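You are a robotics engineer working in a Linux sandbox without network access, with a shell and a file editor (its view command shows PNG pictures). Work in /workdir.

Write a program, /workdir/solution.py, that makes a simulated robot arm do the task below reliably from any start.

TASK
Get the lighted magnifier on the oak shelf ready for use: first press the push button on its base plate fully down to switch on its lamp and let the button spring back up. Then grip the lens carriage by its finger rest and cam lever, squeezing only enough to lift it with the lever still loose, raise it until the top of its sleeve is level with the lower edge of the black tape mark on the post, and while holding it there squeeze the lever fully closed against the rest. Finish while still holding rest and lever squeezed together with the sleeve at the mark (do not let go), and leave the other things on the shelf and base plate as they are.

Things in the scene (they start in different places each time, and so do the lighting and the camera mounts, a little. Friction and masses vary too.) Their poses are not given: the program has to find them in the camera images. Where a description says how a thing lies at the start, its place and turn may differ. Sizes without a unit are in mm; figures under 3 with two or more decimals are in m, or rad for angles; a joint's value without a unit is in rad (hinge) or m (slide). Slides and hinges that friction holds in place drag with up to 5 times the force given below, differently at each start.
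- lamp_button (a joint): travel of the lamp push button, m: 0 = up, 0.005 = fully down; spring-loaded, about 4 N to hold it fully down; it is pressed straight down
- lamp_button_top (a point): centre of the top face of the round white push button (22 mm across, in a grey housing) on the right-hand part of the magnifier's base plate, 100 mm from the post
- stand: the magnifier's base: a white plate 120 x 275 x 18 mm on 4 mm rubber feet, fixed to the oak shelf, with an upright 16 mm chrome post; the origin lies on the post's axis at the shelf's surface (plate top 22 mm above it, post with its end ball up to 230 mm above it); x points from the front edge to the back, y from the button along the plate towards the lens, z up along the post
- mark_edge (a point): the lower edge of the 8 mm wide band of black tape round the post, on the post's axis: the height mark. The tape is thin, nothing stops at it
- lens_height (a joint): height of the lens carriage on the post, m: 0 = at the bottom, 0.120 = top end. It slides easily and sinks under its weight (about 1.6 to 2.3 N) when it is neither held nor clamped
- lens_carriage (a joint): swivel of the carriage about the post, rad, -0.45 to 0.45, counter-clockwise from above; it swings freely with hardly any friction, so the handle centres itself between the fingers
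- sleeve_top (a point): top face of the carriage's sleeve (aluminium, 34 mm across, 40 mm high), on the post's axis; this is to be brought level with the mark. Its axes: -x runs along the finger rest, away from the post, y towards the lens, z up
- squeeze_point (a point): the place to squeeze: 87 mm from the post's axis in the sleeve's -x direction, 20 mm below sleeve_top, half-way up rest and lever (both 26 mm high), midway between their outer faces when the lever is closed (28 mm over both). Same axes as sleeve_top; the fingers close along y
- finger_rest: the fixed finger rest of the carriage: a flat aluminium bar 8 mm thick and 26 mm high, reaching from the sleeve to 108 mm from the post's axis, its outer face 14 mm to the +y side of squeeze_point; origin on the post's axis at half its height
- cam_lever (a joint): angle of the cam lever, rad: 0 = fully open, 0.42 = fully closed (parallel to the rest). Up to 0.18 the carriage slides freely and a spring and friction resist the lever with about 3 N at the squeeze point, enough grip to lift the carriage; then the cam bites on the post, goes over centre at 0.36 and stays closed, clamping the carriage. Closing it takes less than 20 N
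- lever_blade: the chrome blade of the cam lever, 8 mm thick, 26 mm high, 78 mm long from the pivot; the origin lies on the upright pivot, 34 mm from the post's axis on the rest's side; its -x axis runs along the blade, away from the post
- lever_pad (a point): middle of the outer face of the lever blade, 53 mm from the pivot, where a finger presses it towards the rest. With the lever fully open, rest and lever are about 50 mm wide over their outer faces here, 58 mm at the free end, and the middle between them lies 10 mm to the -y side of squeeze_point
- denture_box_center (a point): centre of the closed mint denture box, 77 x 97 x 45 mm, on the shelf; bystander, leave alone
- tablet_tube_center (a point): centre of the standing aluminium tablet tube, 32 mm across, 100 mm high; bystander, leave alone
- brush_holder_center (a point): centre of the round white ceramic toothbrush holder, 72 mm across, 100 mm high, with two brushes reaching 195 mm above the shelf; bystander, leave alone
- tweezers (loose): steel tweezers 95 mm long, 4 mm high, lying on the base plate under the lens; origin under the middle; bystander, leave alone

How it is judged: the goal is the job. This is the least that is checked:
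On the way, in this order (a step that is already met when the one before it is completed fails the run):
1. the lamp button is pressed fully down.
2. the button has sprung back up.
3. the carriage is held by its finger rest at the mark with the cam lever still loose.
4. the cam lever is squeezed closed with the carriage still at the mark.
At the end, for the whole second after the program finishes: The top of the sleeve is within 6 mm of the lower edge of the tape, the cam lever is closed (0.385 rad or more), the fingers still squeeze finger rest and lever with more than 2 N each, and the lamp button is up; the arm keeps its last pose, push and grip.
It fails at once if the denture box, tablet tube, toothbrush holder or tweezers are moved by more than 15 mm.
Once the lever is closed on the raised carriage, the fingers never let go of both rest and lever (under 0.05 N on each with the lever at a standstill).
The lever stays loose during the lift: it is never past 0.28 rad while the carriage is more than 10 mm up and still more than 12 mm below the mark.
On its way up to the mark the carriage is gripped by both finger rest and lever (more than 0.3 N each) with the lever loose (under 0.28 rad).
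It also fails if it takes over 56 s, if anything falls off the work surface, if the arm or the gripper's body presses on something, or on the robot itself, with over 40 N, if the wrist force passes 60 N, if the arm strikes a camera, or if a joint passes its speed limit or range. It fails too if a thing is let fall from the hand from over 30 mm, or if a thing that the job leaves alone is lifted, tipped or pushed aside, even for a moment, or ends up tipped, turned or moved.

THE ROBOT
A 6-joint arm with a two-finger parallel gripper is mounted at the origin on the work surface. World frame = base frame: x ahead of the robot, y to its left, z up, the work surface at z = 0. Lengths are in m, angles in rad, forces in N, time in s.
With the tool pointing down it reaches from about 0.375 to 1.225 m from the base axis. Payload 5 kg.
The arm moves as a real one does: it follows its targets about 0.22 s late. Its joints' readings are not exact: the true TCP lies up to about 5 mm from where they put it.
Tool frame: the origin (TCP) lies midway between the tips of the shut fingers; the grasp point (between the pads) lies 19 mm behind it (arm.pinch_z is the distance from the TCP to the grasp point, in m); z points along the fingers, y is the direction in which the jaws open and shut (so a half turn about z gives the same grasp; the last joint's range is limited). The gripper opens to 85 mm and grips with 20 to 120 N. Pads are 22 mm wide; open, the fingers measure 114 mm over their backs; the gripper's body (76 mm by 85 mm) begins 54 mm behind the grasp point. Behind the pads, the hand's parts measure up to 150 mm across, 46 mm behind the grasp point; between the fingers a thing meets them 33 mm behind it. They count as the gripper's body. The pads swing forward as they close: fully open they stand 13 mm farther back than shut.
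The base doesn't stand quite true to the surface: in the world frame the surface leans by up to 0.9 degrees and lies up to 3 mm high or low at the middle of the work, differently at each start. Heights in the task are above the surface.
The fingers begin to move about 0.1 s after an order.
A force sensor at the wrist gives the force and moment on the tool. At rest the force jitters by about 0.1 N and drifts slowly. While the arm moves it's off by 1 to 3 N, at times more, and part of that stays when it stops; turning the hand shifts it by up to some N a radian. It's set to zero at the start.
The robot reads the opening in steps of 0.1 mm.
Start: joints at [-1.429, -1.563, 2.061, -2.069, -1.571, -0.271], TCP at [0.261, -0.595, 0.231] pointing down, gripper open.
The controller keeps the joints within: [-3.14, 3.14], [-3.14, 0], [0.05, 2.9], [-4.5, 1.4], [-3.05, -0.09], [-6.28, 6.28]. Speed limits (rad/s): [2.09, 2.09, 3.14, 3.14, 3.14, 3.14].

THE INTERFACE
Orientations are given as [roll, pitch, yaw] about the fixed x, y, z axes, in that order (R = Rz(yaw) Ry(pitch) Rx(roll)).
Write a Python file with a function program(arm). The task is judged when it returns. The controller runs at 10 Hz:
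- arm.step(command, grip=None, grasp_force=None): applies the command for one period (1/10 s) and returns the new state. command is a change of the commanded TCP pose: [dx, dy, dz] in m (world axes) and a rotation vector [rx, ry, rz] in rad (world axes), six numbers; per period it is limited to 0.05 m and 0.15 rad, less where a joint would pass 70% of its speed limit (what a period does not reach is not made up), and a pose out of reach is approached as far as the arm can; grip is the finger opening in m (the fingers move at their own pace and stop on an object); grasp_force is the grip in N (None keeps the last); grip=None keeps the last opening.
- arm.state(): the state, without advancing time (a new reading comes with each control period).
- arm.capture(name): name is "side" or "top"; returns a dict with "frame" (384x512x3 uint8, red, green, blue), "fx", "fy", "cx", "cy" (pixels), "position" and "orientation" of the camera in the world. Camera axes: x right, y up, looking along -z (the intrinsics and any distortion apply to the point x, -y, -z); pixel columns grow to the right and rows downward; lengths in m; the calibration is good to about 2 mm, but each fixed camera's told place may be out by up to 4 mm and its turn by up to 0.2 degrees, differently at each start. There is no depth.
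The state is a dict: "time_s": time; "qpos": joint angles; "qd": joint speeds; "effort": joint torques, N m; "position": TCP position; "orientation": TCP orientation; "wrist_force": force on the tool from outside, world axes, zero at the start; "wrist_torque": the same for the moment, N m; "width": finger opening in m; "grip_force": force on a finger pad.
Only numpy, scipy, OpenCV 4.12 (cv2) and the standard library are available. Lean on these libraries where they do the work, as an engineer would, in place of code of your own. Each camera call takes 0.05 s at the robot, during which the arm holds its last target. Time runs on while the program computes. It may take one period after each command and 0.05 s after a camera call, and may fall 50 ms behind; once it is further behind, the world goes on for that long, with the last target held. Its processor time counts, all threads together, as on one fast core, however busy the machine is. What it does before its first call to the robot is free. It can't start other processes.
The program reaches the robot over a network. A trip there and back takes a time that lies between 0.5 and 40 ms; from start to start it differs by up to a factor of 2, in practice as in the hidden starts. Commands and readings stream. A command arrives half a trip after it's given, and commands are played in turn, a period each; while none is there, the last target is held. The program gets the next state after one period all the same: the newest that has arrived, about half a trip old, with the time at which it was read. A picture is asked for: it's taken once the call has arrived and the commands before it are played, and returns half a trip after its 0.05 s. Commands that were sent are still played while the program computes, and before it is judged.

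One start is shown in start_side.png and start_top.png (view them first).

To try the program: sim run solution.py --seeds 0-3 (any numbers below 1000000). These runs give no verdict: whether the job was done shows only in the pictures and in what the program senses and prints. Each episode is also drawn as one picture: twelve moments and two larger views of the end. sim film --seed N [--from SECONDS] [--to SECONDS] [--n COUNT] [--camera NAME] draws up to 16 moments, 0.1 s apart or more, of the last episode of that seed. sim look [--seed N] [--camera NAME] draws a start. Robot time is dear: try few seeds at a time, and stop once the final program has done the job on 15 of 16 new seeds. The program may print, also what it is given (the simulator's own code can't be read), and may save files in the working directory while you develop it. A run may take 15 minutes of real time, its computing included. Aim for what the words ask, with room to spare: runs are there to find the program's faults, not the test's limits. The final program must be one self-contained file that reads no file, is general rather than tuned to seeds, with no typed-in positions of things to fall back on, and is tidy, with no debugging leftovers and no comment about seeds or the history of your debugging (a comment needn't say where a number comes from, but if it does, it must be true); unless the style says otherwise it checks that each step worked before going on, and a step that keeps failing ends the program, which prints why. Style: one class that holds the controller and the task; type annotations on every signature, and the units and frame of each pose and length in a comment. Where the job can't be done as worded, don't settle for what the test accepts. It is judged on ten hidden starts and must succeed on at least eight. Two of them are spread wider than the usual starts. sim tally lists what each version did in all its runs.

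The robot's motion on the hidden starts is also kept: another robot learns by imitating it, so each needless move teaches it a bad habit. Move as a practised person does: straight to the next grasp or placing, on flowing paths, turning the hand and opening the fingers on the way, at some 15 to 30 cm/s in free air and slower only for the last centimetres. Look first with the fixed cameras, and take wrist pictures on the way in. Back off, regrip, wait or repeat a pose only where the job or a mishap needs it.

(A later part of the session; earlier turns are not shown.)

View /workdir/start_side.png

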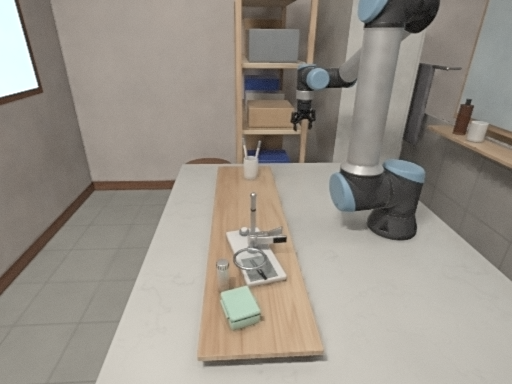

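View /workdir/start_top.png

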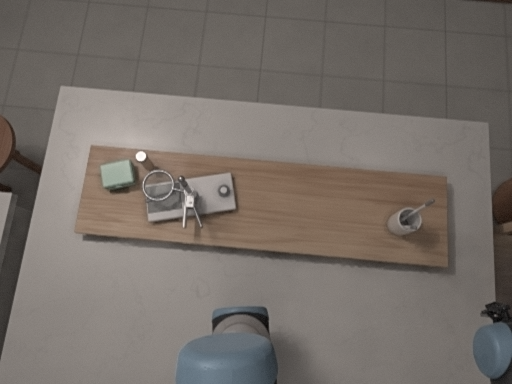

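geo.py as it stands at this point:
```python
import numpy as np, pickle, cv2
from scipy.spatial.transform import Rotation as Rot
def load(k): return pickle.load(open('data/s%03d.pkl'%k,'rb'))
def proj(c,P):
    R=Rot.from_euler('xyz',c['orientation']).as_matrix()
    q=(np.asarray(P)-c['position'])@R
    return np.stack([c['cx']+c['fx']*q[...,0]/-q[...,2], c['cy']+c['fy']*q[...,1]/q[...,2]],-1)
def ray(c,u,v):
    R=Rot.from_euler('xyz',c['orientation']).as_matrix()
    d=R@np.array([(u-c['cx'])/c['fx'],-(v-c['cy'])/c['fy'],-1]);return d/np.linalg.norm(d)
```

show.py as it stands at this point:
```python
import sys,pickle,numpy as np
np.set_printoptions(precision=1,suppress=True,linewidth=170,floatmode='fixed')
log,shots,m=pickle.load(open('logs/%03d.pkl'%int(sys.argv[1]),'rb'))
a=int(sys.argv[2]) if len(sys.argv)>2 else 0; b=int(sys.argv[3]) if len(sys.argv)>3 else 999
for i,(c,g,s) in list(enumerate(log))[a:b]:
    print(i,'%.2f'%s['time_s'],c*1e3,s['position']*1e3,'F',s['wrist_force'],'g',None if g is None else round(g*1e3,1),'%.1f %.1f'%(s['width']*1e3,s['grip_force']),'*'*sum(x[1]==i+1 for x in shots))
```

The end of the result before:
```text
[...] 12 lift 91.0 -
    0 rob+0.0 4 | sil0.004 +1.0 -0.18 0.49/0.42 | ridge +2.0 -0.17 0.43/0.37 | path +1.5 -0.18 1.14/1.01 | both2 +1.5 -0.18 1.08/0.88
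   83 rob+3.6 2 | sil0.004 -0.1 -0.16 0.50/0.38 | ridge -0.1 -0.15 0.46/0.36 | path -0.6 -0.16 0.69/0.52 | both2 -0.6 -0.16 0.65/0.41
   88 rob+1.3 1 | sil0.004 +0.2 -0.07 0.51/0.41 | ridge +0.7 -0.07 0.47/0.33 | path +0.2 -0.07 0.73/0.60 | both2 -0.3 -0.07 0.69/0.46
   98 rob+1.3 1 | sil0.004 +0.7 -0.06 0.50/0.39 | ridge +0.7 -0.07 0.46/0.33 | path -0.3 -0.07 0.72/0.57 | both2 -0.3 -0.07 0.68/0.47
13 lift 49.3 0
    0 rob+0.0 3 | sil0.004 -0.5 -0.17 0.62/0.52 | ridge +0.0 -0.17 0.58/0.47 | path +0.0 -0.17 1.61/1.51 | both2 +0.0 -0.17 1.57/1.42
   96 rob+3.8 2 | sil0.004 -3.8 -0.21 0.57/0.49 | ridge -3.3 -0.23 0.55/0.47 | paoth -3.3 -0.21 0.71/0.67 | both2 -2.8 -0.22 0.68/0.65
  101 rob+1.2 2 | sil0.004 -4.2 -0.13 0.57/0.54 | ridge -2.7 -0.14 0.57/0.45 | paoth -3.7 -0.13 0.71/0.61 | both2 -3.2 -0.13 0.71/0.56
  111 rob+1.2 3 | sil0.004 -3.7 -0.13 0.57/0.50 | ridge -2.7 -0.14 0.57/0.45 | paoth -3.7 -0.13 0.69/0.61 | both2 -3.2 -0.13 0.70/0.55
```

```bash
cd /workdir; cat solution.py; awk 'length>120{print FILENAME": "FNR}' solution.py
```

```text
"""Switch on the magnifier's lamp, raise its lens carriage to the tape mark and clamp it.

Lengths are in m, angles in rad, forces in N, times in s. Frames:
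  world:    the robot's base frame, z up.
  stand:    origin on the post's axis at the shelf's surface, y from the button to the lens, z up.
  carriage: the stand frame swivelled about the post so that -x runs along the finger rest;
            heights in it are those of the carriage at the bottom of its travel.
The hand always points down, so a hand pose is [x, y, z, yaw]: the TCP in the world frame and
the turn about world z, with the jaws closing along world y at yaw 0.
"""
from typing import Any

import cv2
import numpy as np
from scipy.ndimage import gaussian_filter1d, maximum_filter
from scipy.optimize import minimize
from scipy.spatial.transform import Rotation

Array = np.ndarray
# A capture, plus "image" (float RGB), "axes" (camera to world) and "level" (brightness at the magnifier).
View = dict[str, Any]


class MagnifierTask:
    """Finds the magnifier with the fixed cameras and drives the arm through the job."""

    PERIOD = 0.1  # s

    # The magnifier, m. What the task does not state was measured in camera pictures.
    BUTTON = np.array([0.0, -0.100, 0.041])  # centre of the button's top, stand frame
    BUTTON_RADIUS, HOUSING_RADIUS, BUTTON_TRAVEL = 0.011, 0.019, 0.005
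    PLATE = (-0.060, 0.060, -0.128, 0.147)  # x and y ranges, stand frame
    MAT = (-0.034, 0.050, 0.0365, 0.140)  # grey mat on the plate, x and y ranges, stand frame
    PLATE_TOP, POST_RADIUS, BALL_CENTRE, TAPE_WIDTH = 0.022, 0.008, 0.220, 0.008  # stand frame
    SQUEEZE = np.array([-0.087, 0.0, 0.066])  # squeeze point, carriage frame
    SLEEVE_TOP = 0.086  # carriage frame
    LENS = np.array([0.0185, 0.099, 0.066])  # centre of the lens ring, carriage frame
    LENS_RADIUS, RING_HALF_WIDTH = 0.0455, 0.0037
    REST_FACE = 0.014  # y of the rest's outer face, carriage frame
    BLACK_PAD = (-0.1065, -0.0635, 0.056, 0.076)  # on the rest's outer face, x and z ranges, carriage frame
    BLADE_ROOT = np.array([-0.034, -0.010])  # x, y of the lever blade's inner end, carriage frame
    LEVER_CLOSED = 0.42  # rad
    # The hand's place about the post, rad: from the rest's line to the middle of the open handle
    # (with extra room for the flaring lever), and at most from the stand's line, clear of the swivel's stop.
    OPEN_HANDLE_TURN, SWIVEL_MOST = 0.17, 0.36

    # The grip: finger openings and heights in m.
    OPEN_WIDTH, CARRY_WIDTH, CLOSED_WIDTH = 0.085, 0.047, 0.028
    CARRY_SHARE = 0.66  # of the lever's stroke still to go at the mark; the cam bites at about 0.58
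    # The carriage sinks a little in the lift and in the squeeze: the pads swing down as they shut.
    LIFT_SINK, SQUEEZE_SINK, HEIGHT_TOLERANCE = 0.0035, 0.002, 0.0025
    FEEL_FROM = 0.014  # height above the seen button from which the fingers feel for it

    # Forces in N: on a pad, and (press, bump) at the wrist.
    TOUCH, LEVER_GIVES, SQUEEZE_FORCE, PRESS_FORCE, BUMP_FORCE = 0.3, 1.3, 30.0, 9.0, 15.0

    # Speeds in m/s, accelerations in m/s^2; a turn counts as travel at TURN_RADIUS m.
    TRAVEL_SPEED, REACH_SPEED, LIFT_SPEED, FEEL_SPEED = 0.28, 0.20, 0.12, 0.015
    SPEED_UP, SLOW_DOWN, TURN_RADIUS = 0.6, 0.4, 0.08

    def __init__(self, arm: Any) -> None:
        self.arm = arm
        self.state: dict[str, Any] = {}  # the arm's latest state
        self.pose = np.zeros(4)  # commanded hand pose, world frame
        self.seen_origin = np.zeros(3)  # the stand's origin as fitted to the pictures, m, world frame
        self.origin = np.zeros(3)  # the stand's origin for the arm's moves, m, world frame
        self.yaw = self.heading = 0.0  # world yaw of the stand and of the carriage at the start, rad
        self.grip_yaw = 0.0  # world yaw of the hand on the handle, rad
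        self.lift = 0.0  # the carriage's travel up to the mark, m
        self.button_bottom = 0.0  # world height of the TCP with the button fully down, m
        self.bystanders: list[Array] = []  # world x, y of the other things on the shelf, m
        self.side_shift = 0.0  # pixels by which the side view lies right of where the top view puts it
        self.side_level = 0.0  # brightness around the magnifier in the side view

    # ------------------------------------------------------------------ geometry

    @staticmethod
    def turned(points: Array, yaw: float) -> Array:
        """Points (..., 3) in m, turned about z by yaw."""
        c, s = np.cos(yaw), np.sin(yaw)
        return points @ np.array([[c, s, 0.0], [-s, c, 0.0], [0.0, 0.0, 1.0]])

    @staticmethod
    def polyline(corners: Any, step: float = 0.004) -> Array:
        """Pieces (n, 2, 3), about step m long, of the line through corners (m, any frame)."""
        corners = np.asarray(corners, float)
        points = [np.linspace(a, b, max(1, round(np.linalg.norm(b - a) / step)), endpoint=False)
                  for a, b in zip(corners[:-1], corners[1:])]
        points = np.concatenate(points + [corners[-1:]])
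        return np.stack([points[:-1], points[1:]], axis=1)

    @classmethod
    def circle(cls, centre: Any, radius: float, count: int) -> Array:
        """Pieces (count, 2, 3) of a level circle, in m in the frame of its centre."""
        a = np.linspace(0.0, 2 * np.pi, count + 1)
        return cls.polyline(np.asarray(centre) + radius * np.c_[np.cos(a), np.sin(a), 0 * a], 1.0)

    @classmethod
    def ring_outline(cls, sight: Array) -> Array:
        """Inner and outer contour of the lens ring, m, carriage frame, seen along the direction sight."""
        middle = cls.circle(cls.LENS, cls.LENS_RADIUS, 60)
        across = np.cross(np.cross([0.0, 0.0, 1.0], middle - cls.LENS), sight)
        across *= cls.RING_HALF_WIDTH / np.linalg.norm(across, axis=-1, keepdims=True)
        return np.concatenate([middle + across, middle - across])

    @classmethod
    def outline(cls, camera: str, view: View) -> tuple[Array, Array]:
        """Edges that a camera sees, in m: the stand's (stand frame), the carriage's (its frame)."""
        z = cls.PLATE_TOP
        stand = [cls.polyline([(x0, y0, z), (x1, y0, z), (x1, y1, z), (x0, y1, z), (x0, y0, z)], 0.005)
                 for x0, x1, y0, y1 in (cls.PLATE, cls.MAT)]
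        carriage = [cls.ring_outline(view["axes"][:, 2])]
        if camera == "top":
            stand += [cls.circle(cls.BUTTON, cls.BUTTON_RADIUS, 40),
                      cls.circle(cls.BUTTON - [0, 0, 0.011], cls.HOUSING_RADIUS, 40),
                      cls.circle([0, 0, cls.BALL_CENTRE], 0.0105, 16)]
            z = cls.SQUEEZE[2] + 0.013
            bar = np.array([(-0.018, 0.004, z), (-0.074, 0.004, z), (-0.074, -0.004, z), (-0.018, -0.004, z)])
            blade = cls.turned(bar - [0.004, 0, 0], cls.LEVER_CLOSED) + [*cls.BLADE_ROOT, 0]
            carriage += [cls.polyline(bar + [-0.034, 0.010, 0], 0.002), cls.polyline(blade, 0.002)]
        else:
            stand += [cls.polyline([(x, 0, 0.10), (x, 0, 0.20)]) for x in (-cls.POST_RADIUS, cls.POST_RADIUS)]
            x0, x1, z0, z1 = cls.BLACK_PAD
            black_pad = [(x, cls.REST_FACE, z) for x, z in ((x0, z0), (x1, z0), (x1, z1), (x0, z1), (x0, z0))]
            carriage += [cls.polyline(black_pad, 0.0015)]
        return np.concatenate(stand), np.concatenate(carriage)

    # ------------------------------------------------------------------ cameras

    def look(self, camera: str, frames: int = 1) -> View:
        """The mean of a few pictures from a camera."""
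        shots = [self.arm.capture(camera) for _ in range(frames)]
        view = dict(shots[0])
        view["image"] = np.mean([shot["frame"] for shot in shots], axis=0, dtype=np.float32)
        view["axes"] = Rotation.from_euler("xyz", view["orientation"]).as_matrix()
        return view

    @staticmethod
    def project(view: View, points: Array) -> Array:
        """Pixels (..., 2) of world points (..., 3) in m."""
        q = (points - view["position"]) @ view["axes"]
        return q[..., :2] / q[..., 2:] * [-view["fx"], view["fy"]] + [view["cx"], view["cy"]]

    @staticmethod
    def at_height(view: View, pixel: Any, z: float) -> Array:
        """The world point, m, at world height z on a pixel's ray."""
        ray = view["axes"] @ [(pixel[0] - view["cx"]) / view["fx"], (view["cy"] - pixel[1]) / view["fy"], -1.0]
        return view["position"] + ray * (z - view["position"][2]) / ray[2]

    @staticmethod
    def sample(view: View, pixels: Array) -> Array:
        """Colours (..., 3) at pixels (..., n, 2)."""
        grid = pixels.astype(np.float32).reshape(-1, pixels.shape[-2], 2)
        colours = cv2.remap(view["image"], grid, None, cv2.INTER_CUBIC, borderMode=cv2.BORDER_REPLICATE)
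        return colours.reshape(*pixels.shape[:-1], 3)

    @classmethod
    def edge_score(cls, view: View, pieces: Array, shift: float = 0.0, reach: float = 0.7) -> Array:
        """Mean contrast (0..1) across edge pieces (..., n, 2, 3), world frame, m.

        The pieces are moved right by shift pixels and sampled reach pixels to either side.
        """
        ends = cls.project(view, pieces)
        a, b = ends[..., 0, :], ends[..., 1, :]
        normal = (b - a)[..., ::-1] * [1.0, -1.0]
        normal *= reach / (np.hypot(normal[..., :1], normal[..., 1:]) + 1e-9)
        middle = (a + b) / 2 + [shift, 0.0]
        step = cls.sample(view, middle + normal) - cls.sample(view, middle - normal)
        contrast = np.sqrt(np.einsum("...i,...i", step, step))
        return (contrast / (contrast + 0.3 * view["level"])).mean(axis=-1)

    # ------------------------------------------------------------------ perception

    def button_candidates(self, top: View) -> list[Array]:
        """Pixels in the top view that look most like a white disc in a dark ring."""
        metres_per_pixel = top["position"][2] / top["fx"]
        radius = np.hypot(*np.mgrid[-9:10, -9:10]) * metres_per_pixel
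        ring = (radius > 1.1 * self.BUTTON_RADIUS) & (radius < 1.1 * self.HOUSING_RADIUS)
        template = cv2.GaussianBlur(1 - ring.astype(np.float32), (0, 0), 0.7)
        match = cv2.matchTemplate(top["image"].mean(axis=2), template, cv2.TM_CCOEFF_NORMED)
        peaks = np.argwhere((match == maximum_filter(match, 9)) & (match > 0.3))
        peaks = peaks[np.argsort(-match[tuple(peaks.T)])[:3]]
        return [peak[::-1] + 9.0 for peak in peaks]

    def locate(self, top: View, side: View) -> bool:
        """Fit the outline to both views; sets the stand's and carriage's poses and the lift."""
        def origin_at(pixel: Array, z: float, yaw: float) -> Array:
            return self.at_height(top, pixel, z + self.BUTTON[2]) - self.turned(self.BUTTON, yaw)

        def set_level(view: View, pixel: Array) -> None:
            view["level"] = float(cv2.getRectSubPix(view["image"], (41, 41), tuple(map(float, pixel))).mean())

        def placed(camera: str, p: Array) -> Array:
            stand, carriage = outlines[camera]
            return np.concatenate([self.turned(stand, p[3]), self.turned(carriage, p[4])]) + p[:3]

        def fit_scores(p: Array, reach: float = 0.7) -> tuple[float, float]:
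            return (float(self.edge_score(top, placed("top", p), 0.0, reach)),
                    float(self.edge_score(side, placed("side", p), p[5], reach)))

        outlines = {"top": self.outline("top", top), "side": self.outline("side", side)}

        # The button and the plate's turn about it, from above.
        yaws, guesses = np.arange(-0.9, 0.9, 0.025), []
        for pixel in self.button_candidates(top):
            set_level(top, pixel)
            for z in (0.02, 0.06, 0.10):
                edges = [self.turned(outlines["top"][0][::2], a) + origin_at(pixel, z, a) for a in yaws]
                scores = self.edge_score(top, np.array(edges), reach=1.2)
                guesses.append((scores.max(), yaws[scores.argmax()], z, *pixel))
        if not guesses:
            return False
        _, yaw, z, *pixel = max(guesses)
        set_level(top, pixel)
        set_level(side, self.project(side, origin_at(pixel, z, yaw)))

        # The shelf's height, from the side, and the carriage's swivel, from both.
        heights, shifts = np.arange(0.0, 0.12, 0.002), np.arange(-4.0, 4.1, 1.0)
        edges = np.array([self.turned(outlines["side"][0][::2], yaw) + origin_at(pixel, z, yaw) for z in heights])
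        scores = np.array([self.edge_score(side, edges, shift, reach=1.0) for shift in shifts])
        row, column = np.unravel_index(scores.argmax(), scores.shape)
        origin, shift = origin_at(pixel, heights[column], yaw), shifts[row]
        headings = yaw + np.arange(-0.46, 0.47, 0.015)
        scores = sum(self.edge_score(view, np.array([self.turned(outlines[name][1], a) for a in headings]) + origin,
                                     offset, reach=1.0)
                     for name, view, offset in (("top", top, 0.0), ("side", side, shift)))

        # Everything together: the stand's origin (m, world frame), its yaw, the carriage's yaw,
        # and the side view's shift (pixels), which takes up what the cameras disagree by.
        unit = np.array([0.002, 0.002, 0.002, 0.015, 0.025, 0.6])
        start = np.array([*origin, yaw, headings[scores.argmax()], shift]) / unit
        for reach in (1.3, 0.7, 0.7):
            options = {"initial_simplex": start + np.vstack([np.zeros(6), np.eye(6)]), "xatol": 0.1, "fatol": 1e-3}
            start = minimize(lambda p: -sum(fit_scores(p * unit, reach)), start, method="Nelder-Mead", options=options).x
        fit = start * unit
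        self.side_level = side["level"]
        self.seen_origin, self.yaw, self.heading, self.side_shift = fit[:3], fit[3], fit[4], fit[5]
        # Both cameras measure along the side view's rows, so their errors there are averaged.
        pixel_size = np.linalg.norm(fit[:3] - side["position"]) / side["fx"]
        self.origin = fit[:3] + 0.5 * self.side_shift * pixel_size * side["axes"][:, 0]
        mark = self.find_mark(side)
        if min(fit_scores(fit)) < 0.3 or mark is None:
            return False
        self.lift = mark - self.SLEEVE_TOP
        return True

    def find_mark(self, side: View) -> float | None:
        """Height of the tape's lower edge, m, stand frame: the darkest band on the post's near side."""
        step = 0.0005
        heights = np.arange(self.SLEEVE_TOP + 0.004, self.BALL_CENTRE + 0.004, step)
        toward = side["position"] - self.seen_origin
        around = np.arctan2(toward[1], toward[0]) + np.linspace(-0.6, 0.6, 5)
        rim = self.POST_RADIUS * np.c_[np.cos(around), np.sin(around), 0 * around]
        points = self.seen_origin + rim + heights[:, None, None] * [0, 0, 1]
        grey = self.sample(side, self.project(side, points) + [self.side_shift, 0]).mean(axis=(1, 2))
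        grey = gaussian_filter1d(grey, 0.0015 / step)
        gap = round(1.25 * self.TAPE_WIDTH / step)
        darkness = 1 - grey[gap:-gap] / np.minimum(grey[:-2 * gap], grey[2 * gap:])
< truncated lines 259-264 >
...nd], weights=weights)) - self.TAPE_WIDTH / 2

    def find_bystanders(self, top: View) -> list[Array]:
        """World x, y in m of the other things on the shelf: holes in the oak's colour."""
        image = cv2.blur(top["image"], (3, 3))
        warmth = (image[..., 0] - image[..., 2]) / (image.sum(axis=2) + 1)
        _, oak = cv2.threshold(np.clip(600 * warmth, 0, 255).astype(np.uint8), 0, 1, cv2.THRESH_OTSU)
        post = tuple(map(float, self.project(top, self.seen_origin)))
        hulls = map(cv2.convexHull, cv2.findContours(oak, cv2.RETR_EXTERNAL, cv2.CHAIN_APPROX_SIMPLE)[0])
        shelf = max(hulls, key=lambda hull: cv2.pointPolygonTest(hull, post, True))
        holes = cv2.fillConvexPoly(np.zeros_like(oak), shelf, 1) & (1 - oak)
        x0, x1, y0, y1 = np.add(self.PLATE, [-0.06, 0.04, -0.008, 0.04])
        magnifier = self.turned(np.array([(x0, y0, 0), (x1, y0, 0), (x1, y1, 0), (x0, y1, 0)]), self.yaw)
        cv2.fillConvexPoly(holes, self.project(top, magnifier + self.seen_origin).astype(np.int32), 0)
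        holes = cv2.morphologyEx(holes, cv2.MORPH_OPEN, cv2.getStructuringElement(cv2.MORPH_ELLIPSE, (11, 11)))
        centres = cv2.connectedComponentsWithStats(holes)[3][1:]
        return [self.at_height(top, centre, self.origin[2] + 0.06)[:2] for centre in centres]

    def carriage_height(self, expected: float) -> float:
        """The carriage's height above its bottom stop, m, sought near expected in a new side view."""
        side = self.look("side")
        side["level"] = self.side_level
        sight = side["position"] - self.seen_origin - self.LENS - [0.0, 0.0, expected]
        ring = self.ring_outline(self.turned(sight, -self.grip_yaw))
        x0, x1, z0, z1 = self.BLACK_PAD
        # Rows of points: one below the black pad, three on it, one above it.
        pad = np.array([[(x, self.REST_FACE, z) for x in np.linspace(x0 + 0.0025, x1 - 0.0025, 16)]
                        for z in np.linspace(z0 - 0.004, z1 + 0.004, 5)])
        heights = expected + np.arange(-0.020, 0.0101, 0.0005)
        origins = self.seen_origin + heights[:, None, None, None] * [0, 0, 1]
        scores = []
        for heading in self.grip_yaw + np.arange(-0.28, 0.15, 0.02):
            pixels = self.project(side, self.turned(pad, heading) + origins) + [self.side_shift, 0]
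            grey = self.sample(side, pixels).mean(axis=-1) / self.side_level
            darkness = np.maximum(np.minimum(grey[:, 0], grey[:, 4]) - grey[:, 1:4].mean(axis=1), 0).mean(axis=-1)
            scores.append(darkness + self.edge_score(side, self.turned(ring, heading) + origins, self.side_shift))
        return float(heights[np.max(scores, axis=0).argmax()])

    # ------------------------------------------------------------------ motion

    def step(self, pose: Array, grip: float | None = None, force: float | None = None) -> None:
        """Command a hand pose (world frame) and a finger opening in m for one period."""
        delta = pose - self.pose
        self.state = self.arm.step([*delta[:3], 0.0, 0.0, delta[3]], grip=grip, grasp_force=force)
        self.pose = np.array(pose, float)

    def hold(self, periods: int) -> None:
        """Keep the commanded pose."""
        for _ in range(periods):
            self.step(self.pose)

    def curve(self, controls: list[Array], end_yaw: float) -> Array:
        """Hand poses along the Bezier curve of control points (m, world frame); the turn ends early."""
        t = np.linspace(0.0, 1.0, 160)[:, None]
        points = [np.asarray(p[:3]) + 0 * t for p in controls]
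        while len(points) > 1:
            points = [a + t * (b - a) for a, b in zip(points[:-1], points[1:])]
        along = np.r_[0.0, np.cumsum(np.linalg.norm(np.diff(points[0], axis=0), axis=1))]
        u = np.minimum(along / (0.85 * along[-1]), 1.0)
        return np.c_[points[0], self.pose[3] + (end_yaw - self.pose[3]) * u * u * (3 - 2 * u)]

    def timed(self, path: Array, speed: float, end_speed: float = 0.0) -> Array:
        """One hand pose per period along a path (world frame), from rest, speeds in m/s."""
        lengths = np.linalg.norm(np.diff(path, axis=0) * [1, 1, 1, self.TURN_RADIUS], axis=1)
        along = np.r_[0.0, np.cumsum(lengths)]
        v = np.minimum(speed, np.sqrt(np.minimum(2 * self.SPEED_UP * along,
                                                 end_speed ** 2 + 2 * self.SLOW_DOWN * (along[-1] - along))))
        times = np.r_[0.0, np.cumsum(2 * lengths / (v[:-1] + v[1:]))]
        ticks = np.linspace(0.0, times[-1], int(np.ceil(times[-1] / self.PERIOD)) + 1)[1:]
        return np.stack([np.interp(ticks, times, column) for column in path.T], axis=1)

    def path_to_button(self, goal: Array) -> Array:
        """The shortest of a family of curves down onto goal (m, world frame) that clears the scene."""
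        lever_end = self.origin + self.turned(np.array([-0.085, -0.030, 0.0]), self.heading)
        # Upright cylinders: world x, y, radius, height above the shelf.
        obstacles = [(*xy, 0.065, 0.195) for xy in self.bystanders]
        obstacles += [(*self.origin[:2], 0.011, 0.230), (*lever_end[:2], 0.030, self.SLEEVE_TOP)]
        start = self.pose[:3]
        best_cost, best = np.inf, None
        for rise in (0.0, 0.06, 0.12):
            for swing in (0.0, 0.06, 0.12, 0.18):
                for drop in (0.08, 0.12, 0.18, 0.24):
                    bend = start + 0.6 * (goal - start) * [1, 1, 0] + [-swing, swing, rise]
                    path = self.curve([start, bend, goal + [0, 0, drop], goal], self.yaw)
                    lengths = np.linalg.norm(np.diff(path[:, :3], axis=0), axis=1)
                    cost = lengths.sum()
                    for x, y, radius, height in obstacles:
                        # How far the shut hand reaches sideways, with a margin, at the obstacle's top.
                        hand = np.interp(self.origin[2] + height - path[1:, 2], [-0.04, -0.025, 0.04], [-0.1, 0.04, 0.085])
                        overlap = hand + radius - np.hypot(path[1:, 0] - x, path[1:, 1] - y)
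                        cost += 500 * np.maximum(overlap, 0.0) @ lengths
                    if cost < best_cost:
                        best_cost, best = cost, path
        return best

    @staticmethod
    def pad_setback(width: float) -> float:
        """How far, m, the pads stand behind their shut position at an opening in m."""
        link, offset = 0.057, 0.005
        return float(np.sqrt(link ** 2 - offset ** 2) - np.sqrt(link ** 2 - (width / 2 - offset) ** 2))

    def handle_pose(self, height: float) -> Array:
        """Hand pose (world frame) at the squeeze point, facing the post, with the carriage height m up."""
        point = self.SQUEEZE + [0.0, 0.0, height - self.arm.pinch_z - self.pad_setback(self.CARRY_WIDTH)]
        return np.r_[self.origin + self.turned(point, self.grip_yaw), self.grip_yaw]

    # ------------------------------------------------------------------ the job

    def survey(self) -> None:
        """Find the magnifier, its mark and the things around it."""
        for _ in range(3):
            top = self.look("top")
            if self.locate(top, self.look("side", 2)):
                self.bystanders = self.find_bystanders(top)
                # The hand faces the post from the middle of the open handle; the carriage centres itself.
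                self.grip_yaw = self.heading + self.OPEN_HANDLE_TURN
                return
        raise RuntimeError("the magnifier or its tape mark cannot be seen")

    def push_down(self, top: float) -> bool:
        """Feel for the button, seen at world height top in m; True if it gave way and reached its stop."""
        down = np.array([0.0, 0.0, -1.0, 0.0])
        for _ in range(2):
            self.step(self.pose + down * self.FEEL_SPEED * self.PERIOD)
        unloaded = self.state["wrist_force"][2]
        while self.state["grip_force"] < self.TOUCH and self.state["wrist_force"][2] - unloaded < 3.5:
            if self.state["position"][2] < top - 0.016:
                return False
            self.step(self.pose + down * self.FEEL_SPEED * self.PERIOD)
        touched = self.state["position"][2]
        # The target leads the arm only by a little, which bounds the force at the button's stop.
        while self.state["wrist_force"][2] - unloaded < self.PRESS_FORCE:
            if self.state["position"][2] < touched - 2 * self.BUTTON_TRAVEL:
                return False
            self.step(self.pose + down * max(0.0001, self.pose[2] - self.state["position"][2] + 0.0009))
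        self.button_bottom = self.state["position"][2]
        return touched - self.button_bottom > 0.4 * self.BUTTON_TRAVEL

    def press_button(self) -> None:
        """Press the lamp button fully down with the shut fingertips."""
        button = self.origin + self.turned(self.BUTTON, self.yaw)
        above = button + [0.0, 0.0, self.FEEL_FROM]
        for pose in self.timed(self.path_to_button(above), self.TRAVEL_SPEED, self.FEEL_SPEED):
            self.step(pose, 0.0, self.SQUEEZE_FORCE)
        for attempt, offset in enumerate(([0.0, 0.0, 0.0], [0.0, 0.008, 0.0], [0.0, -0.008, 0.0])):
            if attempt:
                goal = above + offset
                for pose in self.timed(self.curve([self.pose, above + [0, 0, 0.01], goal], self.pose[3]), 0.05):
                    self.step(pose)
            if self.push_down(button[2]):
                # The stop tells the magnifier's height as the arm reads it.
                self.origin[2] = self.button_bottom + self.BUTTON_TRAVEL - self.BUTTON[2]
                return
            self.step(np.r_[self.state["position"] + [0.0, 0.0, 0.002], self.pose[3]])
        raise RuntimeError("the button does not go down under the fingers")

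    def release_button(self) -> None:
        """Ease off the button and check that it follows the fingertips up."""
        for _ in range(6):
            self.step(self.pose + [0.0, 0.0, self.FEEL_SPEED * self.PERIOD, 0.0])
            if self.state["position"][2] > self.button_bottom + 0.001 and self.state["grip_force"] > self.TOUCH:
                return
        raise RuntimeError("the button does not spring back")

    def reach_handle(self, via: list[Array]) -> None:
        """Come down around rest and lever with open fingers, by way of control points (m, world frame)."""
        goal = self.handle_pose(0.0)
        path = self.curve([self.pose, *via, goal + [0, 0, 0.07, 0], goal + [0, 0, 0.055, 0], goal], self.grip_yaw)
        for pose in self.timed(path, self.REACH_SPEED):
            clear_of_button = self.state["position"][2] > self.button_bottom + 2 * self.BUTTON_TRAVEL
            self.step(pose, self.OPEN_WIDTH if clear_of_button else None)
            if clear_of_button and self.state["wrist_force"][2] > self.BUMP_FORCE:
                self.step(np.r_[self.state["position"] + [0.0, 0.0, 0.005], self.pose[3]])
                raise RuntimeError("the hand bumped into something on its way to the handle")

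    def grip_handle(self) -> float | None:
        """Close until the lever gives; returns the opening, m, at which it did, or None."""
        for width in np.r_[0.078, 0.068, np.arange(0.062, 0.038, -0.002)]:
            self.step(self.pose, width)
            if self.state["grip_force"] > self.LEVER_GIVES:
                return self.state["width"] + 0.001
        return None

    def raise_carriage(self, open_width: float) -> bool:
        """Lift the carriage to the mark; open_width is the open handle's width at the pads, m."""
        # The lever's friction adds to the grip only while it is being closed, so the fingers
        # creep shut all the way up, and stop short of where the cam bites.
        loosest = self.state["width"] - 0.0025
        tightest = self.CLOSED_WIDTH + self.CARRY_SHARE * (open_width - self.CLOSED_WIDTH)
        target = self.lift + self.SQUEEZE_SINK
        self.grip_yaw = min(self.grip_yaw, self.yaw + self.SWIVEL_MOST)
        poses = self.timed(np.linspace(self.pose, self.handle_pose(target + self.LIFT_SINK), 100), self.LIFT_SPEED)
        poses = np.vstack([poses, poses[-1], poses[-1], poses[-1]])
        for pose, width in zip(poses, np.linspace(loosest, tightest, len(poses))):
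            self.step(pose, width)
        for _ in range(4):
            if self.state["grip_force"] < self.TOUCH:
                return False
            short = target - self.carriage_height(target)
            if abs(short) < self.HEIGHT_TOLERANCE:
                return True
            for pose in self.timed(np.linspace(self.pose, self.pose + [0, 0, short, 0], 20), self.LIFT_SPEED):
                self.step(pose)
            self.hold(3)
        raise RuntimeError("the carriage does not come to the mark")

    def bring_to_mark(self) -> None:
        """Go from the button to the handle, grip it lightly and raise it; regrip if it is lost."""
        height = self.handle_pose(0.065)[2]
        corner = self.origin + self.turned(np.array([-0.10, -0.09, 0.0]), self.heading)
        via = [np.r_[self.pose[:2], height], np.r_[corner[:2], height]]
        for _ in range(3):
            self.reach_handle(via)
            open_width = self.grip_handle()
            if open_width is not None and self.raise_carriage(open_width):
                return
            self.step(self.pose, self.OPEN_WIDTH)
            self.hold(3)
            via = []
        raise RuntimeError("the fingers get no hold on rest and lever")

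    def clamp(self) -> None:
        """Squeeze the lever shut in one stroke, so that the fingers keep up as it snaps over centre."""
        for force in (self.SQUEEZE_FORCE, 1.5 * self.SQUEEZE_FORCE):
            self.step(self.pose, 0.0, force)
            self.hold(4)
            if abs(self.state["width"] - self.CLOSED_WIDTH) < 0.003 and self.state["grip_force"] > 10.0:
                break
        else:
            raise RuntimeError(f"the lever does not close: the fingers stop at {1000 * self.state['width']:.1f} mm")
        error = self.carriage_height(self.lift) - self.lift
        if abs(error) > 0.006:
            raise RuntimeError(f"the carriage is clamped {1000 * error:+.1f} mm from the mark")
        print(f"Done: fingers at {1000 * self.state['width']:.1f} mm and {self.state['grip_force']:.0f} N,"
              f" sleeve seen {1000 * error:+.1f} mm from the mark.")

    def run(self) -> None:
        """The whole job; a step that keeps failing ends it."""
        self.state = self.arm.state()
        self.pose = np.r_[self.state["position"], self.state["orientation"][2]]
        try:
            self.survey()
            self.press_button()
            self.release_button()
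            self.bring_to_mark()
            self.clamp()
        except RuntimeError as reason:
            print(f"Stopped: {reason}")


def program(arm: Any) -> None:
    """Do the job with the given arm."""
    MagnifierTask(arm).run()
solution.py: 234
solution.py: 352
```

```bash
cd /workdir; python3 - <<'E'
s=open('solution.py').read()
def R(a,b):
    global s
    assert s.count(a)==1,(a,s.count(a)); s=s.replace(a,b)
R('''            start = minimize(lambda p: -sum(fit_scores(p * unit, reach)), start, method="Nelder-Mead", options=options).x
''','''            start = minimize(lambda p: -sum(fit_scores(p * unit, reach)), start,
                             method="Nelder-Mead", options=options).x
''')
R('''                        hand = np.interp(self.origin[2] + height - path[1:, 2], [-0.04, -0.025, 0.04], [-0.1, 0.04, 0.085])
''','''                        above_tcp = self.origin[2] + height - path[1:, 2]
                        hand = np.interp(above_tcp, [-0.04, -0.025, 0.04], [-0.1, 0.04, 0.085])
''')
R('''            if self.state["grip_force"] > self.LEVER_GIVES:
''','''            # At wider openings a finger only swings the handle to the middle.
            if self.state["width"] < self.HANDLE_WIDEST and self.state["grip_force"] > self.LEVER_GIVES:
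''')
R("    OPEN_WIDTH, CARRY_WIDTH, CLOSED_WIDTH = 0.085, 0.047, 0.028","    OPEN_WIDTH, HANDLE_WIDEST, CARRY_WIDTH, CLOSED_WIDTH = 0.085, 0.059, 0.047, 0.028")
R("0.3, 1.3, 30.0","0.3, 1.6, 30.0")
R("    # Forces in N: on a pad, and (press, bump) at the wrist.\n    TOUCH, LEVER_GIVES, SQUEEZE_FORCE, PRESS_FORCE, BUMP_FORCE = 0.3, 1.6, 30.0, 9.0, 15.0",
"    TOUCH, LEVER_GIVES, SQUEEZE_FORCE = 0.3, 1.6, 30.0  # N on a pad\n    PRESS_FORCE, BUMP_FORCE = 9.0, 15.0  # N upwards at the wrist")
R("hand pose, world frame\n","hand pose, m and rad, world frame\n")
open('solution.py','w').write(s)
E
python3 - <<'E'
from geo import *; from solution import MagnifierTask as M
m=M(None)
for k in (4,9,10,12,13):
    log,shots,d=pickle.load(open('logs/%03d.pkl'%k,'rb'))
    L=np.array([[*s['position'],s['orientation'][2],s['width']] for c,g,s in log]); e=next(i for i,(c,g,s) in enumerate(log) if g==.078)
    t=np.arange(20,e,.2);L=np.stack([np.interp(t,np.arange(len(L)),c) for c in L.T],1)
    H=np.concatenate([np.linspace([-.02,.014,0],[-.108,.014,0],20),np.linspace([-.034,-.0145,0],[-.104,-.0455,0],20)])+[0,0,.079]
    H=m.turned(H,d['heading'])+d['origin'];best=1;post=1
    for x,y,z,a,w in L:
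        q=m.turned(H-[x,y,z],-a); dx=np.maximum(abs(q[:,0])-.011,0); dy=np.maximum(np.maximum(w/2-abs(q[:,1]),abs(q[:,1])-w/2-.015),0); dz=np.maximum(m.pad_setback(w)-q[:,2],0)
        best=min(best,np.sqrt(dx**2+dy**2+dz**2).min())
        p=m.turned(d['origin']-[x,y,z],-a); post=min(post,np.hypot(max(abs(p[0])-.02,0),max(abs(p[1])-.064-.011*w/.085,0))-.008,np.hypot(*p[:2])-.047-.011)
    print(k,'handle %.1f post %.1f'%(best*1e3,post*1e3))
E
sim run solution.py --seeds 100-107 | grep -v printed
```

```text
4 handle 12.9 post 17.2
9 handle 12.8 post 13.3
10 handle 12.8 post 19.6
12 handle 8.5 post 14.5
13 handle 8.6 post 18.4
seed 100: ran (10.85 s, 0.13 s of it while the program computed)
  peaks (forces smoothed over 0.04 s; joint_speed as a share of its limit): {'wrist_N': 18.47, 'joint_speed': 0.24}
    Done: fingers at 26.6 mm and 32 N, sleeve seen -2.0 mm from the mark.
seed 101: ran (11.82 s, 0.12 s of it while the program computed)
  peaks (forces smoothed over 0.04 s; joint_speed as a share of its limit): {'wrist_N': 18.45, 'joint_speed': 0.24}
    Done: fingers at 26.9 mm and 32 N, sleeve seen -0.5 mm from the mark.
seed 102: ran (11.31 s, 0.14 s of it while the program computed)
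  peaks (forces smoothed over 0.04 s; joint_speed as a share of its limit): {'wrist_N': 20.64, 'joint_speed': 0.24}
    Done: fingers at 27.9 mm and 32 N, sleeve seen +0.0 mm from the mark.
seed 103: ran (11.28 s, 0.12 s of it while the program computed)
  peaks (forces smoothed over 0.04 s; joint_speed as a share of its limit): {'wrist_N': 22.24, 'joint_speed': 0.25}
    Done: fingers at 29.3 mm and 33 N, sleeve seen +1.0 mm from the mark.
seed 104: ran (11.33 s, 0.12 s of it while the program computed)
  peaks (forces smoothed over 0.04 s; joint_speed as a share of its limit): {'wrist_N': 16.13, 'joint_speed': 0.26}
    Done: fingers at 27.1 mm and 33 N, sleeve seen -2.0 mm from the mark.
seed 105: ran (11.67 s, 0.12 s of it while the program computed)
  peaks (forces smoothed over 0.04 s; joint_speed as a share of its limit): {'wrist_N': 19.38, 'joint_speed': 0.25}
    Done: fingers at 28.3 mm and 32 N, sleeve seen -1.5 mm from the mark.
seed 106: ran (10.98 s, 0.12 s of it while the program computed)
  peaks (forces smoothed over 0.04 s; joint_speed as a share of its limit): {'wrist_N': 17.41, 'joint_speed': 0.26}
    Done: fingers at 26.7 mm and 33 N, sleeve seen +1.5 mm from the mark.
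seed 107: ran (10.5 s, 0.14 s of it while the program computed)
  peaks (forces smoothed over 0.04 s; joint_speed as a share of its limit): {'wrist_N': 17.58, 'joint_speed': 0.21}
    Done: fingers at 26.6 mm and 32 N, sleeve seen +0.5 mm from the mark.
seed 100 drawn, picture: /workdir/pics/film_39_100.png
seed 101 drawn, picture: /workdir/pics/film_39_101.png
seed 102 drawn, picture: /workdir/pics/film_39_102.png
seed 103 drawn, picture: /workdir/pics/film_39_103.png
seed 104 drawn, picture: /workdir/pics/film_39_104.png
seed 105 drawn, picture: /workdir/pics/film_39_105.png
seed 106 drawn, picture: /workdir/pics/film_39_106.png
seed 107 drawn, picture: /workdir/pics/film_39_107.png
8 run
```

```bash
cd /workdir; sim film --seed 103 --from 6.3 --to 10.8 --n 16 --camera side
```

View /workdir/pics/film_39_103.png

```text
picture: /workdir/pics/part_0_103.png
```

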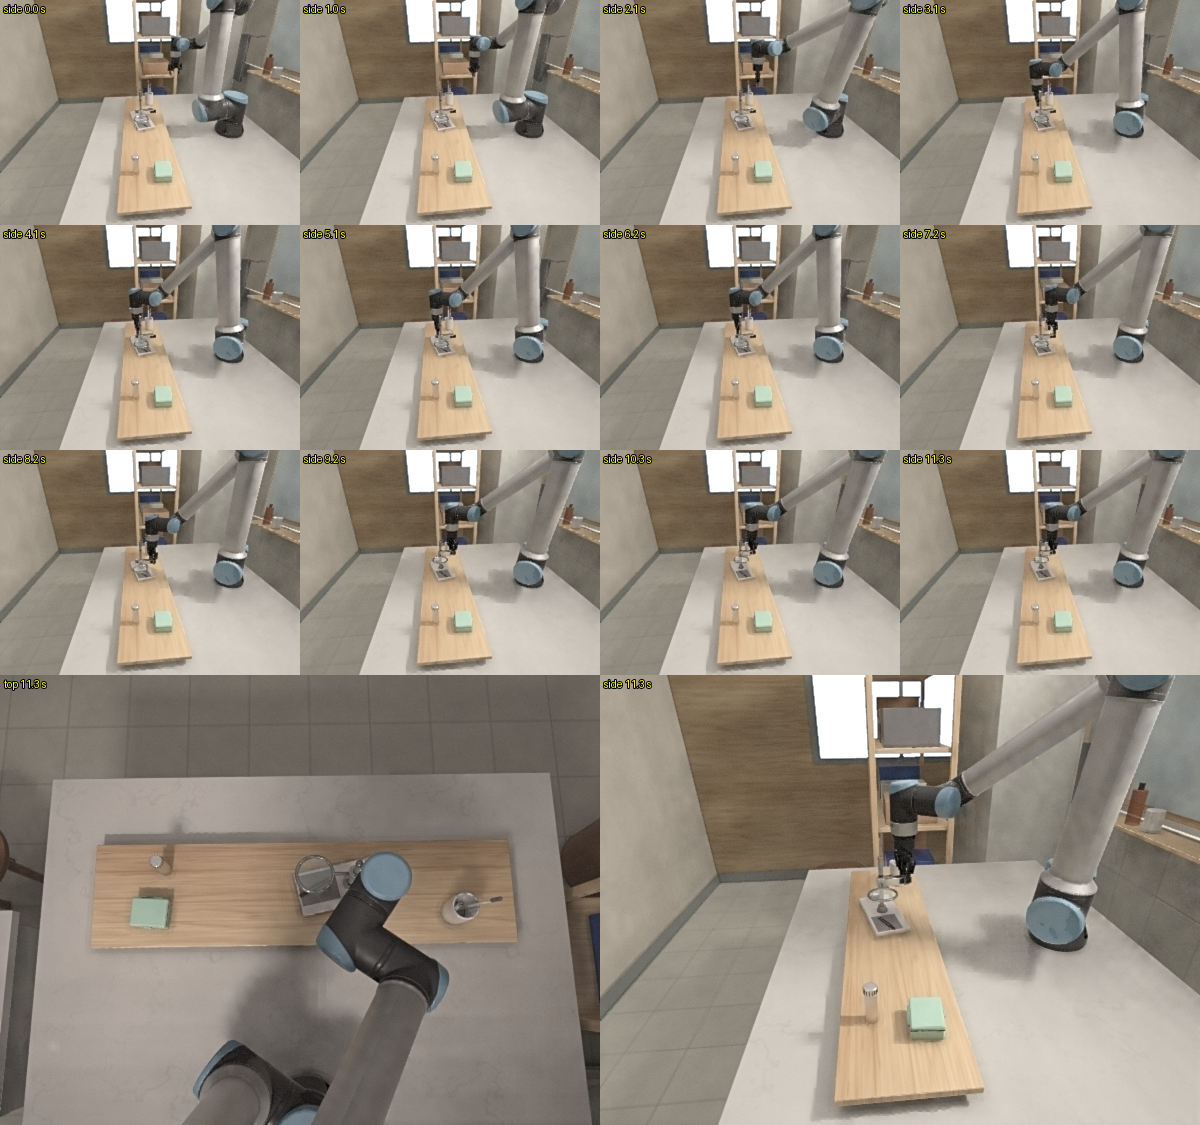

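```bash
cd /workdir; cat solution.py wrap.txt > dev.py; sim run dev.py --seeds 103 | grep -v drawn; python3 show.py 15 26 92; python3 ring2.py 15 | cut -c1-14,46-112,140-
python3 - <<'E'
import pickle,numpy as np
for k in list(range(1,14))+[15]:
    log,shots,d=pickle.load(open('logs/%03d.pkl'%k,'rb'))
    a=next(i for i,l in enumerate(log) if l[1] is None); b=next(i for i,l in enumerate(log) if l[2]['grip_force']>.3 and i>a); c=next(i for i in range(b,200) if log[i+1][0][2]>log[i][0][2])
    print(k,'feel',b-a,'press',c-b,'dz %.1f'%(1e3*(d['origin'][2]-d['seen_origin'][2])),'depth %.1f'%(1e3*(log[b][2]['position'][2]-d['button_bottom'])),'pk %.1f'%max(l[2]['wrist_force'][2] for l in log[b:c+3]), d['seen_origin'].round(3),round(d['side_shift'],1))
E
```

```text
seed 103: ran (12.32 s, 0.12 s of it while the program computed)
  peaks (forces smoothed over 0.04 s; joint_speed as a share of its limit): {'wrist_N': 22.25, 'joint_speed': 0.25}
  printed:
    push_down t=5.5 True
    grip_handle t=8.2 55.0
    carriage_height t=9.4 0.5
    raise_carriage t=9.4 True
    carriage_height t=9.9 1.0
    Done: fingers at 29.3 mm and 33 N, sleeve seen +1.0 mm from the mark.
    log 15
1 run
26 2.98 [ 620.0 -218.0  107.8] [ 614.1 -219.4  129.8] F [-0.0  1.5 -0.3] g 0.0 0.0 0.0 
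27 3.08 [ 620.1 -218.0  104.3] [ 617.4 -218.6  118.7] F [-0.7  1.4 -1.1] g 0.0 0.0 0.0 
28 3.17 [ 620.1 -218.0  102.8] [ 619.0 -218.2  111.0] F [-1.5  1.1 -0.9] g None 0.0 0.0 
29 3.27 [ 620.1 -218.0  101.3] [ 619.6 -218.0  106.4] F [-0.8  1.0  0.2] g None 0.0 0.0 
30 3.38 [ 620.1 -218.0   99.8] [ 619.9 -218.0  103.7] F [-1.2  0.9 -0.1] g None 0.0 0.0 
31 3.48 [ 620.1 -218.0   98.3] [ 620.0 -218.0  101.7] F [-0.5  0.8 -0.1] g None 0.0 0.0 
32 3.58 [ 620.1 -218.0   96.8] [ 620.0 -218.0  100.1] F [-0.5  1.4  0.1] g None 0.0 0.0 
33 3.67 [ 620.1 -218.0   95.3] [ 620.1 -218.0   98.5] F [-0.6  1.3  0.2] g None 0.0 0.0 
34 3.77 [ 620.1 -218.0   93.8] [ 620.1 -218.0   97.0] F [-0.5  1.2  0.0] g None 0.0 0.0 
35 3.88 [ 620.1 -218.0   92.3] [ 620.1 -218.0   95.5] F [-0.6  1.0  0.2] g None 0.0 0.0 
36 3.98 [ 620.1 -218.0   90.8] [ 620.1 -218.0   94.0] F [-0.8  1.1 -0.1] g None 0.0 0.0 
37 4.08 [ 620.1 -218.0   89.3] [ 620.1 -218.0   92.5] F [-1.2  1.5 -0.4] g None 0.0 0.0 
38 4.17 [ 620.1 -218.0   87.8] [ 620.1 -218.0   91.0] F [-0.8  1.2  0.2] g None 0.0 0.0 
39 4.28 [ 620.1 -218.0   86.3] [ 620.1 -218.0   89.5] F [-1.3  1.7  1.3] g None -0.0 0.6 
40 4.38 [ 620.1 -218.0   86.2] [ 620.1 -218.0   88.1] F [-1.4  1.8  2.1] g None -0.0 1.0 
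41 4.47 [ 620.1 -218.0   86.1] [ 620.1 -218.0   87.0] F [-1.6  1.7  2.2] g None -0.0 1.3 
42 4.58 [ 620.1 -218.0   86.0] [ 620.1 -218.0   86.6] F [-1.7  2.1  2.6] g None -0.0 1.4 
43 4.67 [ 620.1 -218.0   85.7] [ 620.1 -218.0   86.3] F [-1.9  2.0  2.9] g None -0.0 1.5 
44 4.78 [ 620.1 -218.0   85.4] [ 620.1 -218.0   86.1] F [-2.1  2.0  2.8] g None -0.0 1.5 
45 4.88 [ 620.1 -218.0   85.2] [ 620.1 -218.0   85.8] F [-2.0  2.1  3.0] g None -0.0 1.6 
46 4.97 [ 620.1 -218.0   84.9] [ 620.1 -218.0   85.6] F [-1.9  1.9  3.1] g None -0.0 1.7 
47 5.08 [ 620.1 -218.0   84.7] [ 620.1 -218.0   85.3] F [-2.1  2.0  3.5] g None -0.0 1.8 
48 5.17 [ 620.1 -218.0   84.4] [ 620.1 -218.0   85.1] F [-2.0  2.1  3.2] g None -0.0 1.8 
49 5.28 [ 620.1 -218.0   84.2] [ 620.1 -218.0   84.9] F [-1.9  2.0  3.5] g None -0.0 1.9 
50 5.38 [ 620.1 -218.0   84.0] [ 620.2 -218.0   84.7] F [-3.7  3.0  7.2] g None -0.0 3.7 
51 5.47 [ 620.1 -218.0   83.8] [ 620.2 -218.1   84.6] F [-5.5  3.8 10.5] g None -0.0 5.4 
52 5.58 [ 620.1 -218.0   85.3] [ 620.3 -218.1   84.5] F [-6.5  4.3 13.0] g None -0.0 6.7 
53 5.67 [ 620.1 -218.0   86.8] [ 620.2 -218.0   84.8] F [-3.6  2.9  5.2] g None -0.0 2.7 
54 5.78 [ 620.1 -218.0   88.3] [ 620.1 -218.0   85.6] F [-2.6  2.4  3.2] g None -0.0 1.7 
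55 5.88 [ 620.1 -218.0   89.8] [ 620.1 -218.0   86.8] F [-2.3  2.3  2.7] g None -0.0 1.3 
56 5.97 [ 620.0 -218.0   92.8] [ 620.1 -218.0   88.2] F [-1.7  2.1  1.9] g None -0.0 0.9 
57 6.08 [ 618.8 -218.0  101.3] [ 620.0 -218.0   90.2] F [-0.5  0.9 -0.6] g None -0.0 0.0 
58 6.17 [ 613.4 -218.0  114.7] [ 619.4 -218.0   94.6] F [ 0.1  1.1 -0.9] g None 0.0 0.0 
59 6.28 [ 601.2 -217.0  129.3] [ 617.1 -218.0  102.9] F [-0.6  1.4 -0.0] g None 0.0 0.0 
60 6.38 [ 585.2 -213.9  140.2] [ 610.9 -217.8  114.7] F [ 0.9  1.4 -2.0] g 85.0 0.0 0.0 
61 6.47 [ 568.1 -208.1  147.8] [ 600.0 -216.5  127.1] F [ 0.6  1.5 -0.2] g 85.0 13.3 0.0 
62 6.58 [ 551.4 -199.2  152.4] [ 585.8 -213.2  137.7] F [-0.1  0.5  0.5] g 85.0 28.3 0.0 
63 6.67 [ 536.2 -186.9  153.9] [ 569.9 -207.4  145.6] F [-0.4  0.5  0.3] g 85.0 43.2 0.0 
64 6.78 [ 524.4 -171.6  150.9] [ 554.1 -198.5  150.5] F [-1.9 -0.2  2.2] g 85.0 58.1 0.0 
65 6.88 [ 518.0 -157.1  139.9] [ 539.9 -186.6  151.8] F [-1.1  1.4  1.2] g 85.0 72.4 0.0 
66 6.97 [ 516.7 -150.9  123.9] [ 529.0 -173.1  147.7] F [-0.5  1.6  1.0] g 85.0 84.5 0.0 
67 7.08 [ 516.5 -149.6  110.4] [ 522.3 -161.8  137.9] F [-1.6  2.8 -0.1] g 85.0 85.0 0.0 
68 7.17 [ 516.5 -149.3  100.8] [ 519.0 -154.9  125.2] F [-1.0  1.7  0.0] g 85.0 85.0 0.0 
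69 7.28 [ 516.5 -149.3   95.0] [ 517.5 -151.6  113.3] F [-0.7  1.6 -0.7] g 85.0 85.0 0.0 
70 7.38 [ 516.5 -149.3   93.0] [ 516.9 -150.2  103.9] F [ 0.5  1.0 -0.5] g 85.0 85.0 0.0 
71 7.47 [ 516.5 -149.3   93.0] [ 516.6 -149.6   97.9] F [-1.0  1.4 -0.7] g 78.0 85.0 0.0 
72 7.58 [ 516.5 -149.3   93.0] [ 516.5 -149.4   94.9] F [-1.1  1.0 -0.6] g 68.0 78.1 0.0 
73 7.67 [ 516.5 -149.3   93.0] [ 516.5 -149.4   93.7] F [-0.7  0.2  0.3] g 62.0 68.2 0.2 
74 7.78 [ 516.5 -149.3   93.0] [ 516.6 -149.4   93.3] F [-0.1  0.3  0.3] g 60.0 62.0 0.4 
75 7.88 [ 516.5 -149.3   93.0] [ 516.6 -149.4   93.2] F [-0.7  0.7  0.4] g 58.0 60.0 0.3 
76 7.97 [ 516.5 -149.3   93.0] [ 516.6 -149.4   93.1] F [-0.6  0.4 -0.1] g 56.0 58.0 0.3 
77 8.07 [ 516.5 -149.3   93.0] [ 516.6 -149.4   93.1] F [-0.6  0.4  0.0] g 54.0 56.0 0.3 
78 8.18 [ 516.5 -149.3   93.0] [ 516.5 -149.4   93.0] F [-1.6  0.5  0.6] g 52.0 54.0 2.8 
79 8.28 [ 516.5 -149.3   95.8] [ 516.3 -149.3   93.0] F [-3.9  1.4  1.3] g 51.5 52.1 3.3 
80 8.38 [ 516.5 -149.3  104.2] [ 516.2 -149.2   93.9] F [-3.9  0.2 -0.8] g 51.0 51.6 3.2 
81 8.47 [ 516.5 -149.3  115.8] [ 516.1 -149.1   97.6] F [-2.3  0.6 -2.5] g 50.5 51.1 3.2 
82 8.57 [ 516.5 -149.3  127.4] [ 516.1 -149.1  105.0] F [-5.1  0.5 -3.0] g 49.9 50.5 3.3 
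83 8.68 [ 516.5 -149.3  139.0] [ 516.1 -149.2  114.8] F [-4.8  1.2 -3.6] g 49.4 50.0 3.3 
84 8.78 [ 516.5 -149.3  150.6] [ 516.2 -149.2  125.8] F [-4.9  1.2 -2.6] g 48.9 49.5 3.3 
85 8.88 [ 516.5 -149.3  159.9] [ 516.2 -149.2  137.1] F [-5.6  0.9 -2.7] g 48.4 48.9 3.4 
86 8.97 [ 516.5 -149.3  165.5] [ 516.2 -149.3  147.8] F [-6.1  2.0 -1.7] g 47.9 48.4 3.5 
87 9.07 [ 516.5 -149.3  167.4] [ 516.2 -149.3  156.5] F [-4.9  1.3 -1.4] g 47.4 48.0 3.5 
88 9.18 [ 516.5 -149.3  167.4] [ 516.2 -149.3  162.3] F [-5.9  0.8 -2.7] g 46.9 47.5 3.6 
89 9.28 [ 516.5 -149.3  167.4] [ 516.2 -149.2  165.1] F [-5.5  0.8 -2.0] g 46.3 46.9 3.6 
90 9.38 [ 516.5 -149.3  167.4] [ 516.1 -149.2  166.3] F [-6.0  1.0 -2.4] g 45.8 46.4 3.6 *
91 9.53 [ 516.5 -149.3  167.4] [ 516.1 -149.2  166.8] F [-5.8  0.9 -2.9] g 0.0 45.9 3.6 
15 lift 68.9 0
    0 rob+0.0 0 | sil0.004 +2.5 -0.17 0.58/0.49 | ridge +3.0 -0.17 0.53/0.43 | path +1.0 -0.17 1.13/1.00 | both2 +1.0 -0.18 1.08/0.90
   91 rob+3.6 7 | sil0.004 -1.6 -0.21 0.61/0.47 | ridge -1.6 -0.21 0.57/0.40 | path -1.1 -0.21 0.72/0.54 | both2 -1.1 -0.21 0.68/0.50
   96 rob+1.6 7 | sil0.004 -0.6 -0.14 0.60/0.45 | ridge -0.1 -0.13 0.56/0.41 | path -0.6 -0.14 0.71/0.55 | both2 -0.6 -0.13 0.66/0.48
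  106 rob+1.6 7 | sil0.004 -1.1 -0.14 0.60/0.44 | ridge -0.1 -0.13 0.55/0.41 | path -0.6 -0.14 0.69/0.53 | both2 -0.6 -0.13 0.65/0.46
1 feel 6 press 11 dz 5.4 depth 4.4 pk 11.9 [ 0.607 -0.072  0.043] -0.0
2 feel 6 press 14 dz 4.7 depth 5.0 pk 12.3 [ 0.565 -0.144  0.047] 1.0
3 feel 11 press 11 dz -2.1 depth 4.3 pk 12.5 [0.604 0.214 0.052] -2.0
4 feel 9 press 9 dz 0.9 depth 4.3 pk 12.1 [ 0.613 -0.012  0.048] 0.5
5 feel 7 press 12 dz 3.0 depth 5.2 pk 17.8 [ 0.538 -0.06   0.05 ] -0.3
6 feel 9 press 10 dz 0.5 depth 4.7 pk 18.1 [0.525 0.031 0.049] -0.6
7 feel 5 press 9 dz 6.7 depth 4.5 pk 18.0 [0.549 0.104 0.048] -1.1
8 feel 9 press 8 dz 1.2 depth 4.1 pk 17.7 [ 0.525 -0.025  0.049] -1.1
9 feel 10 press 8 dz -0.4 depth 4.1 pk 14.0 [0.623 0.201 0.051] 0.5
10 feel 4 press 8 dz 8.6 depth 4.2 pk 13.2 [ 0.634 -0.056  0.042] 0.4
11 feel 5 press 10 dz 6.5 depth 4.8 pk 17.6 [0.548 0.017 0.046] 0.3
12 feel 8 press 7 dz 4.9 depth 3.9 pk 15.8 [ 0.565 -0.144  0.047] 0.9
13 feel 12 press 9 dz -1.7 depth 4.4 pk 13.1 [0.604 0.214 0.051] -1.9
15 feel 11 press 12 dz -0.7 depth 4.9 pk 13.0 [ 0.599 -0.12   0.049] 0.1
```

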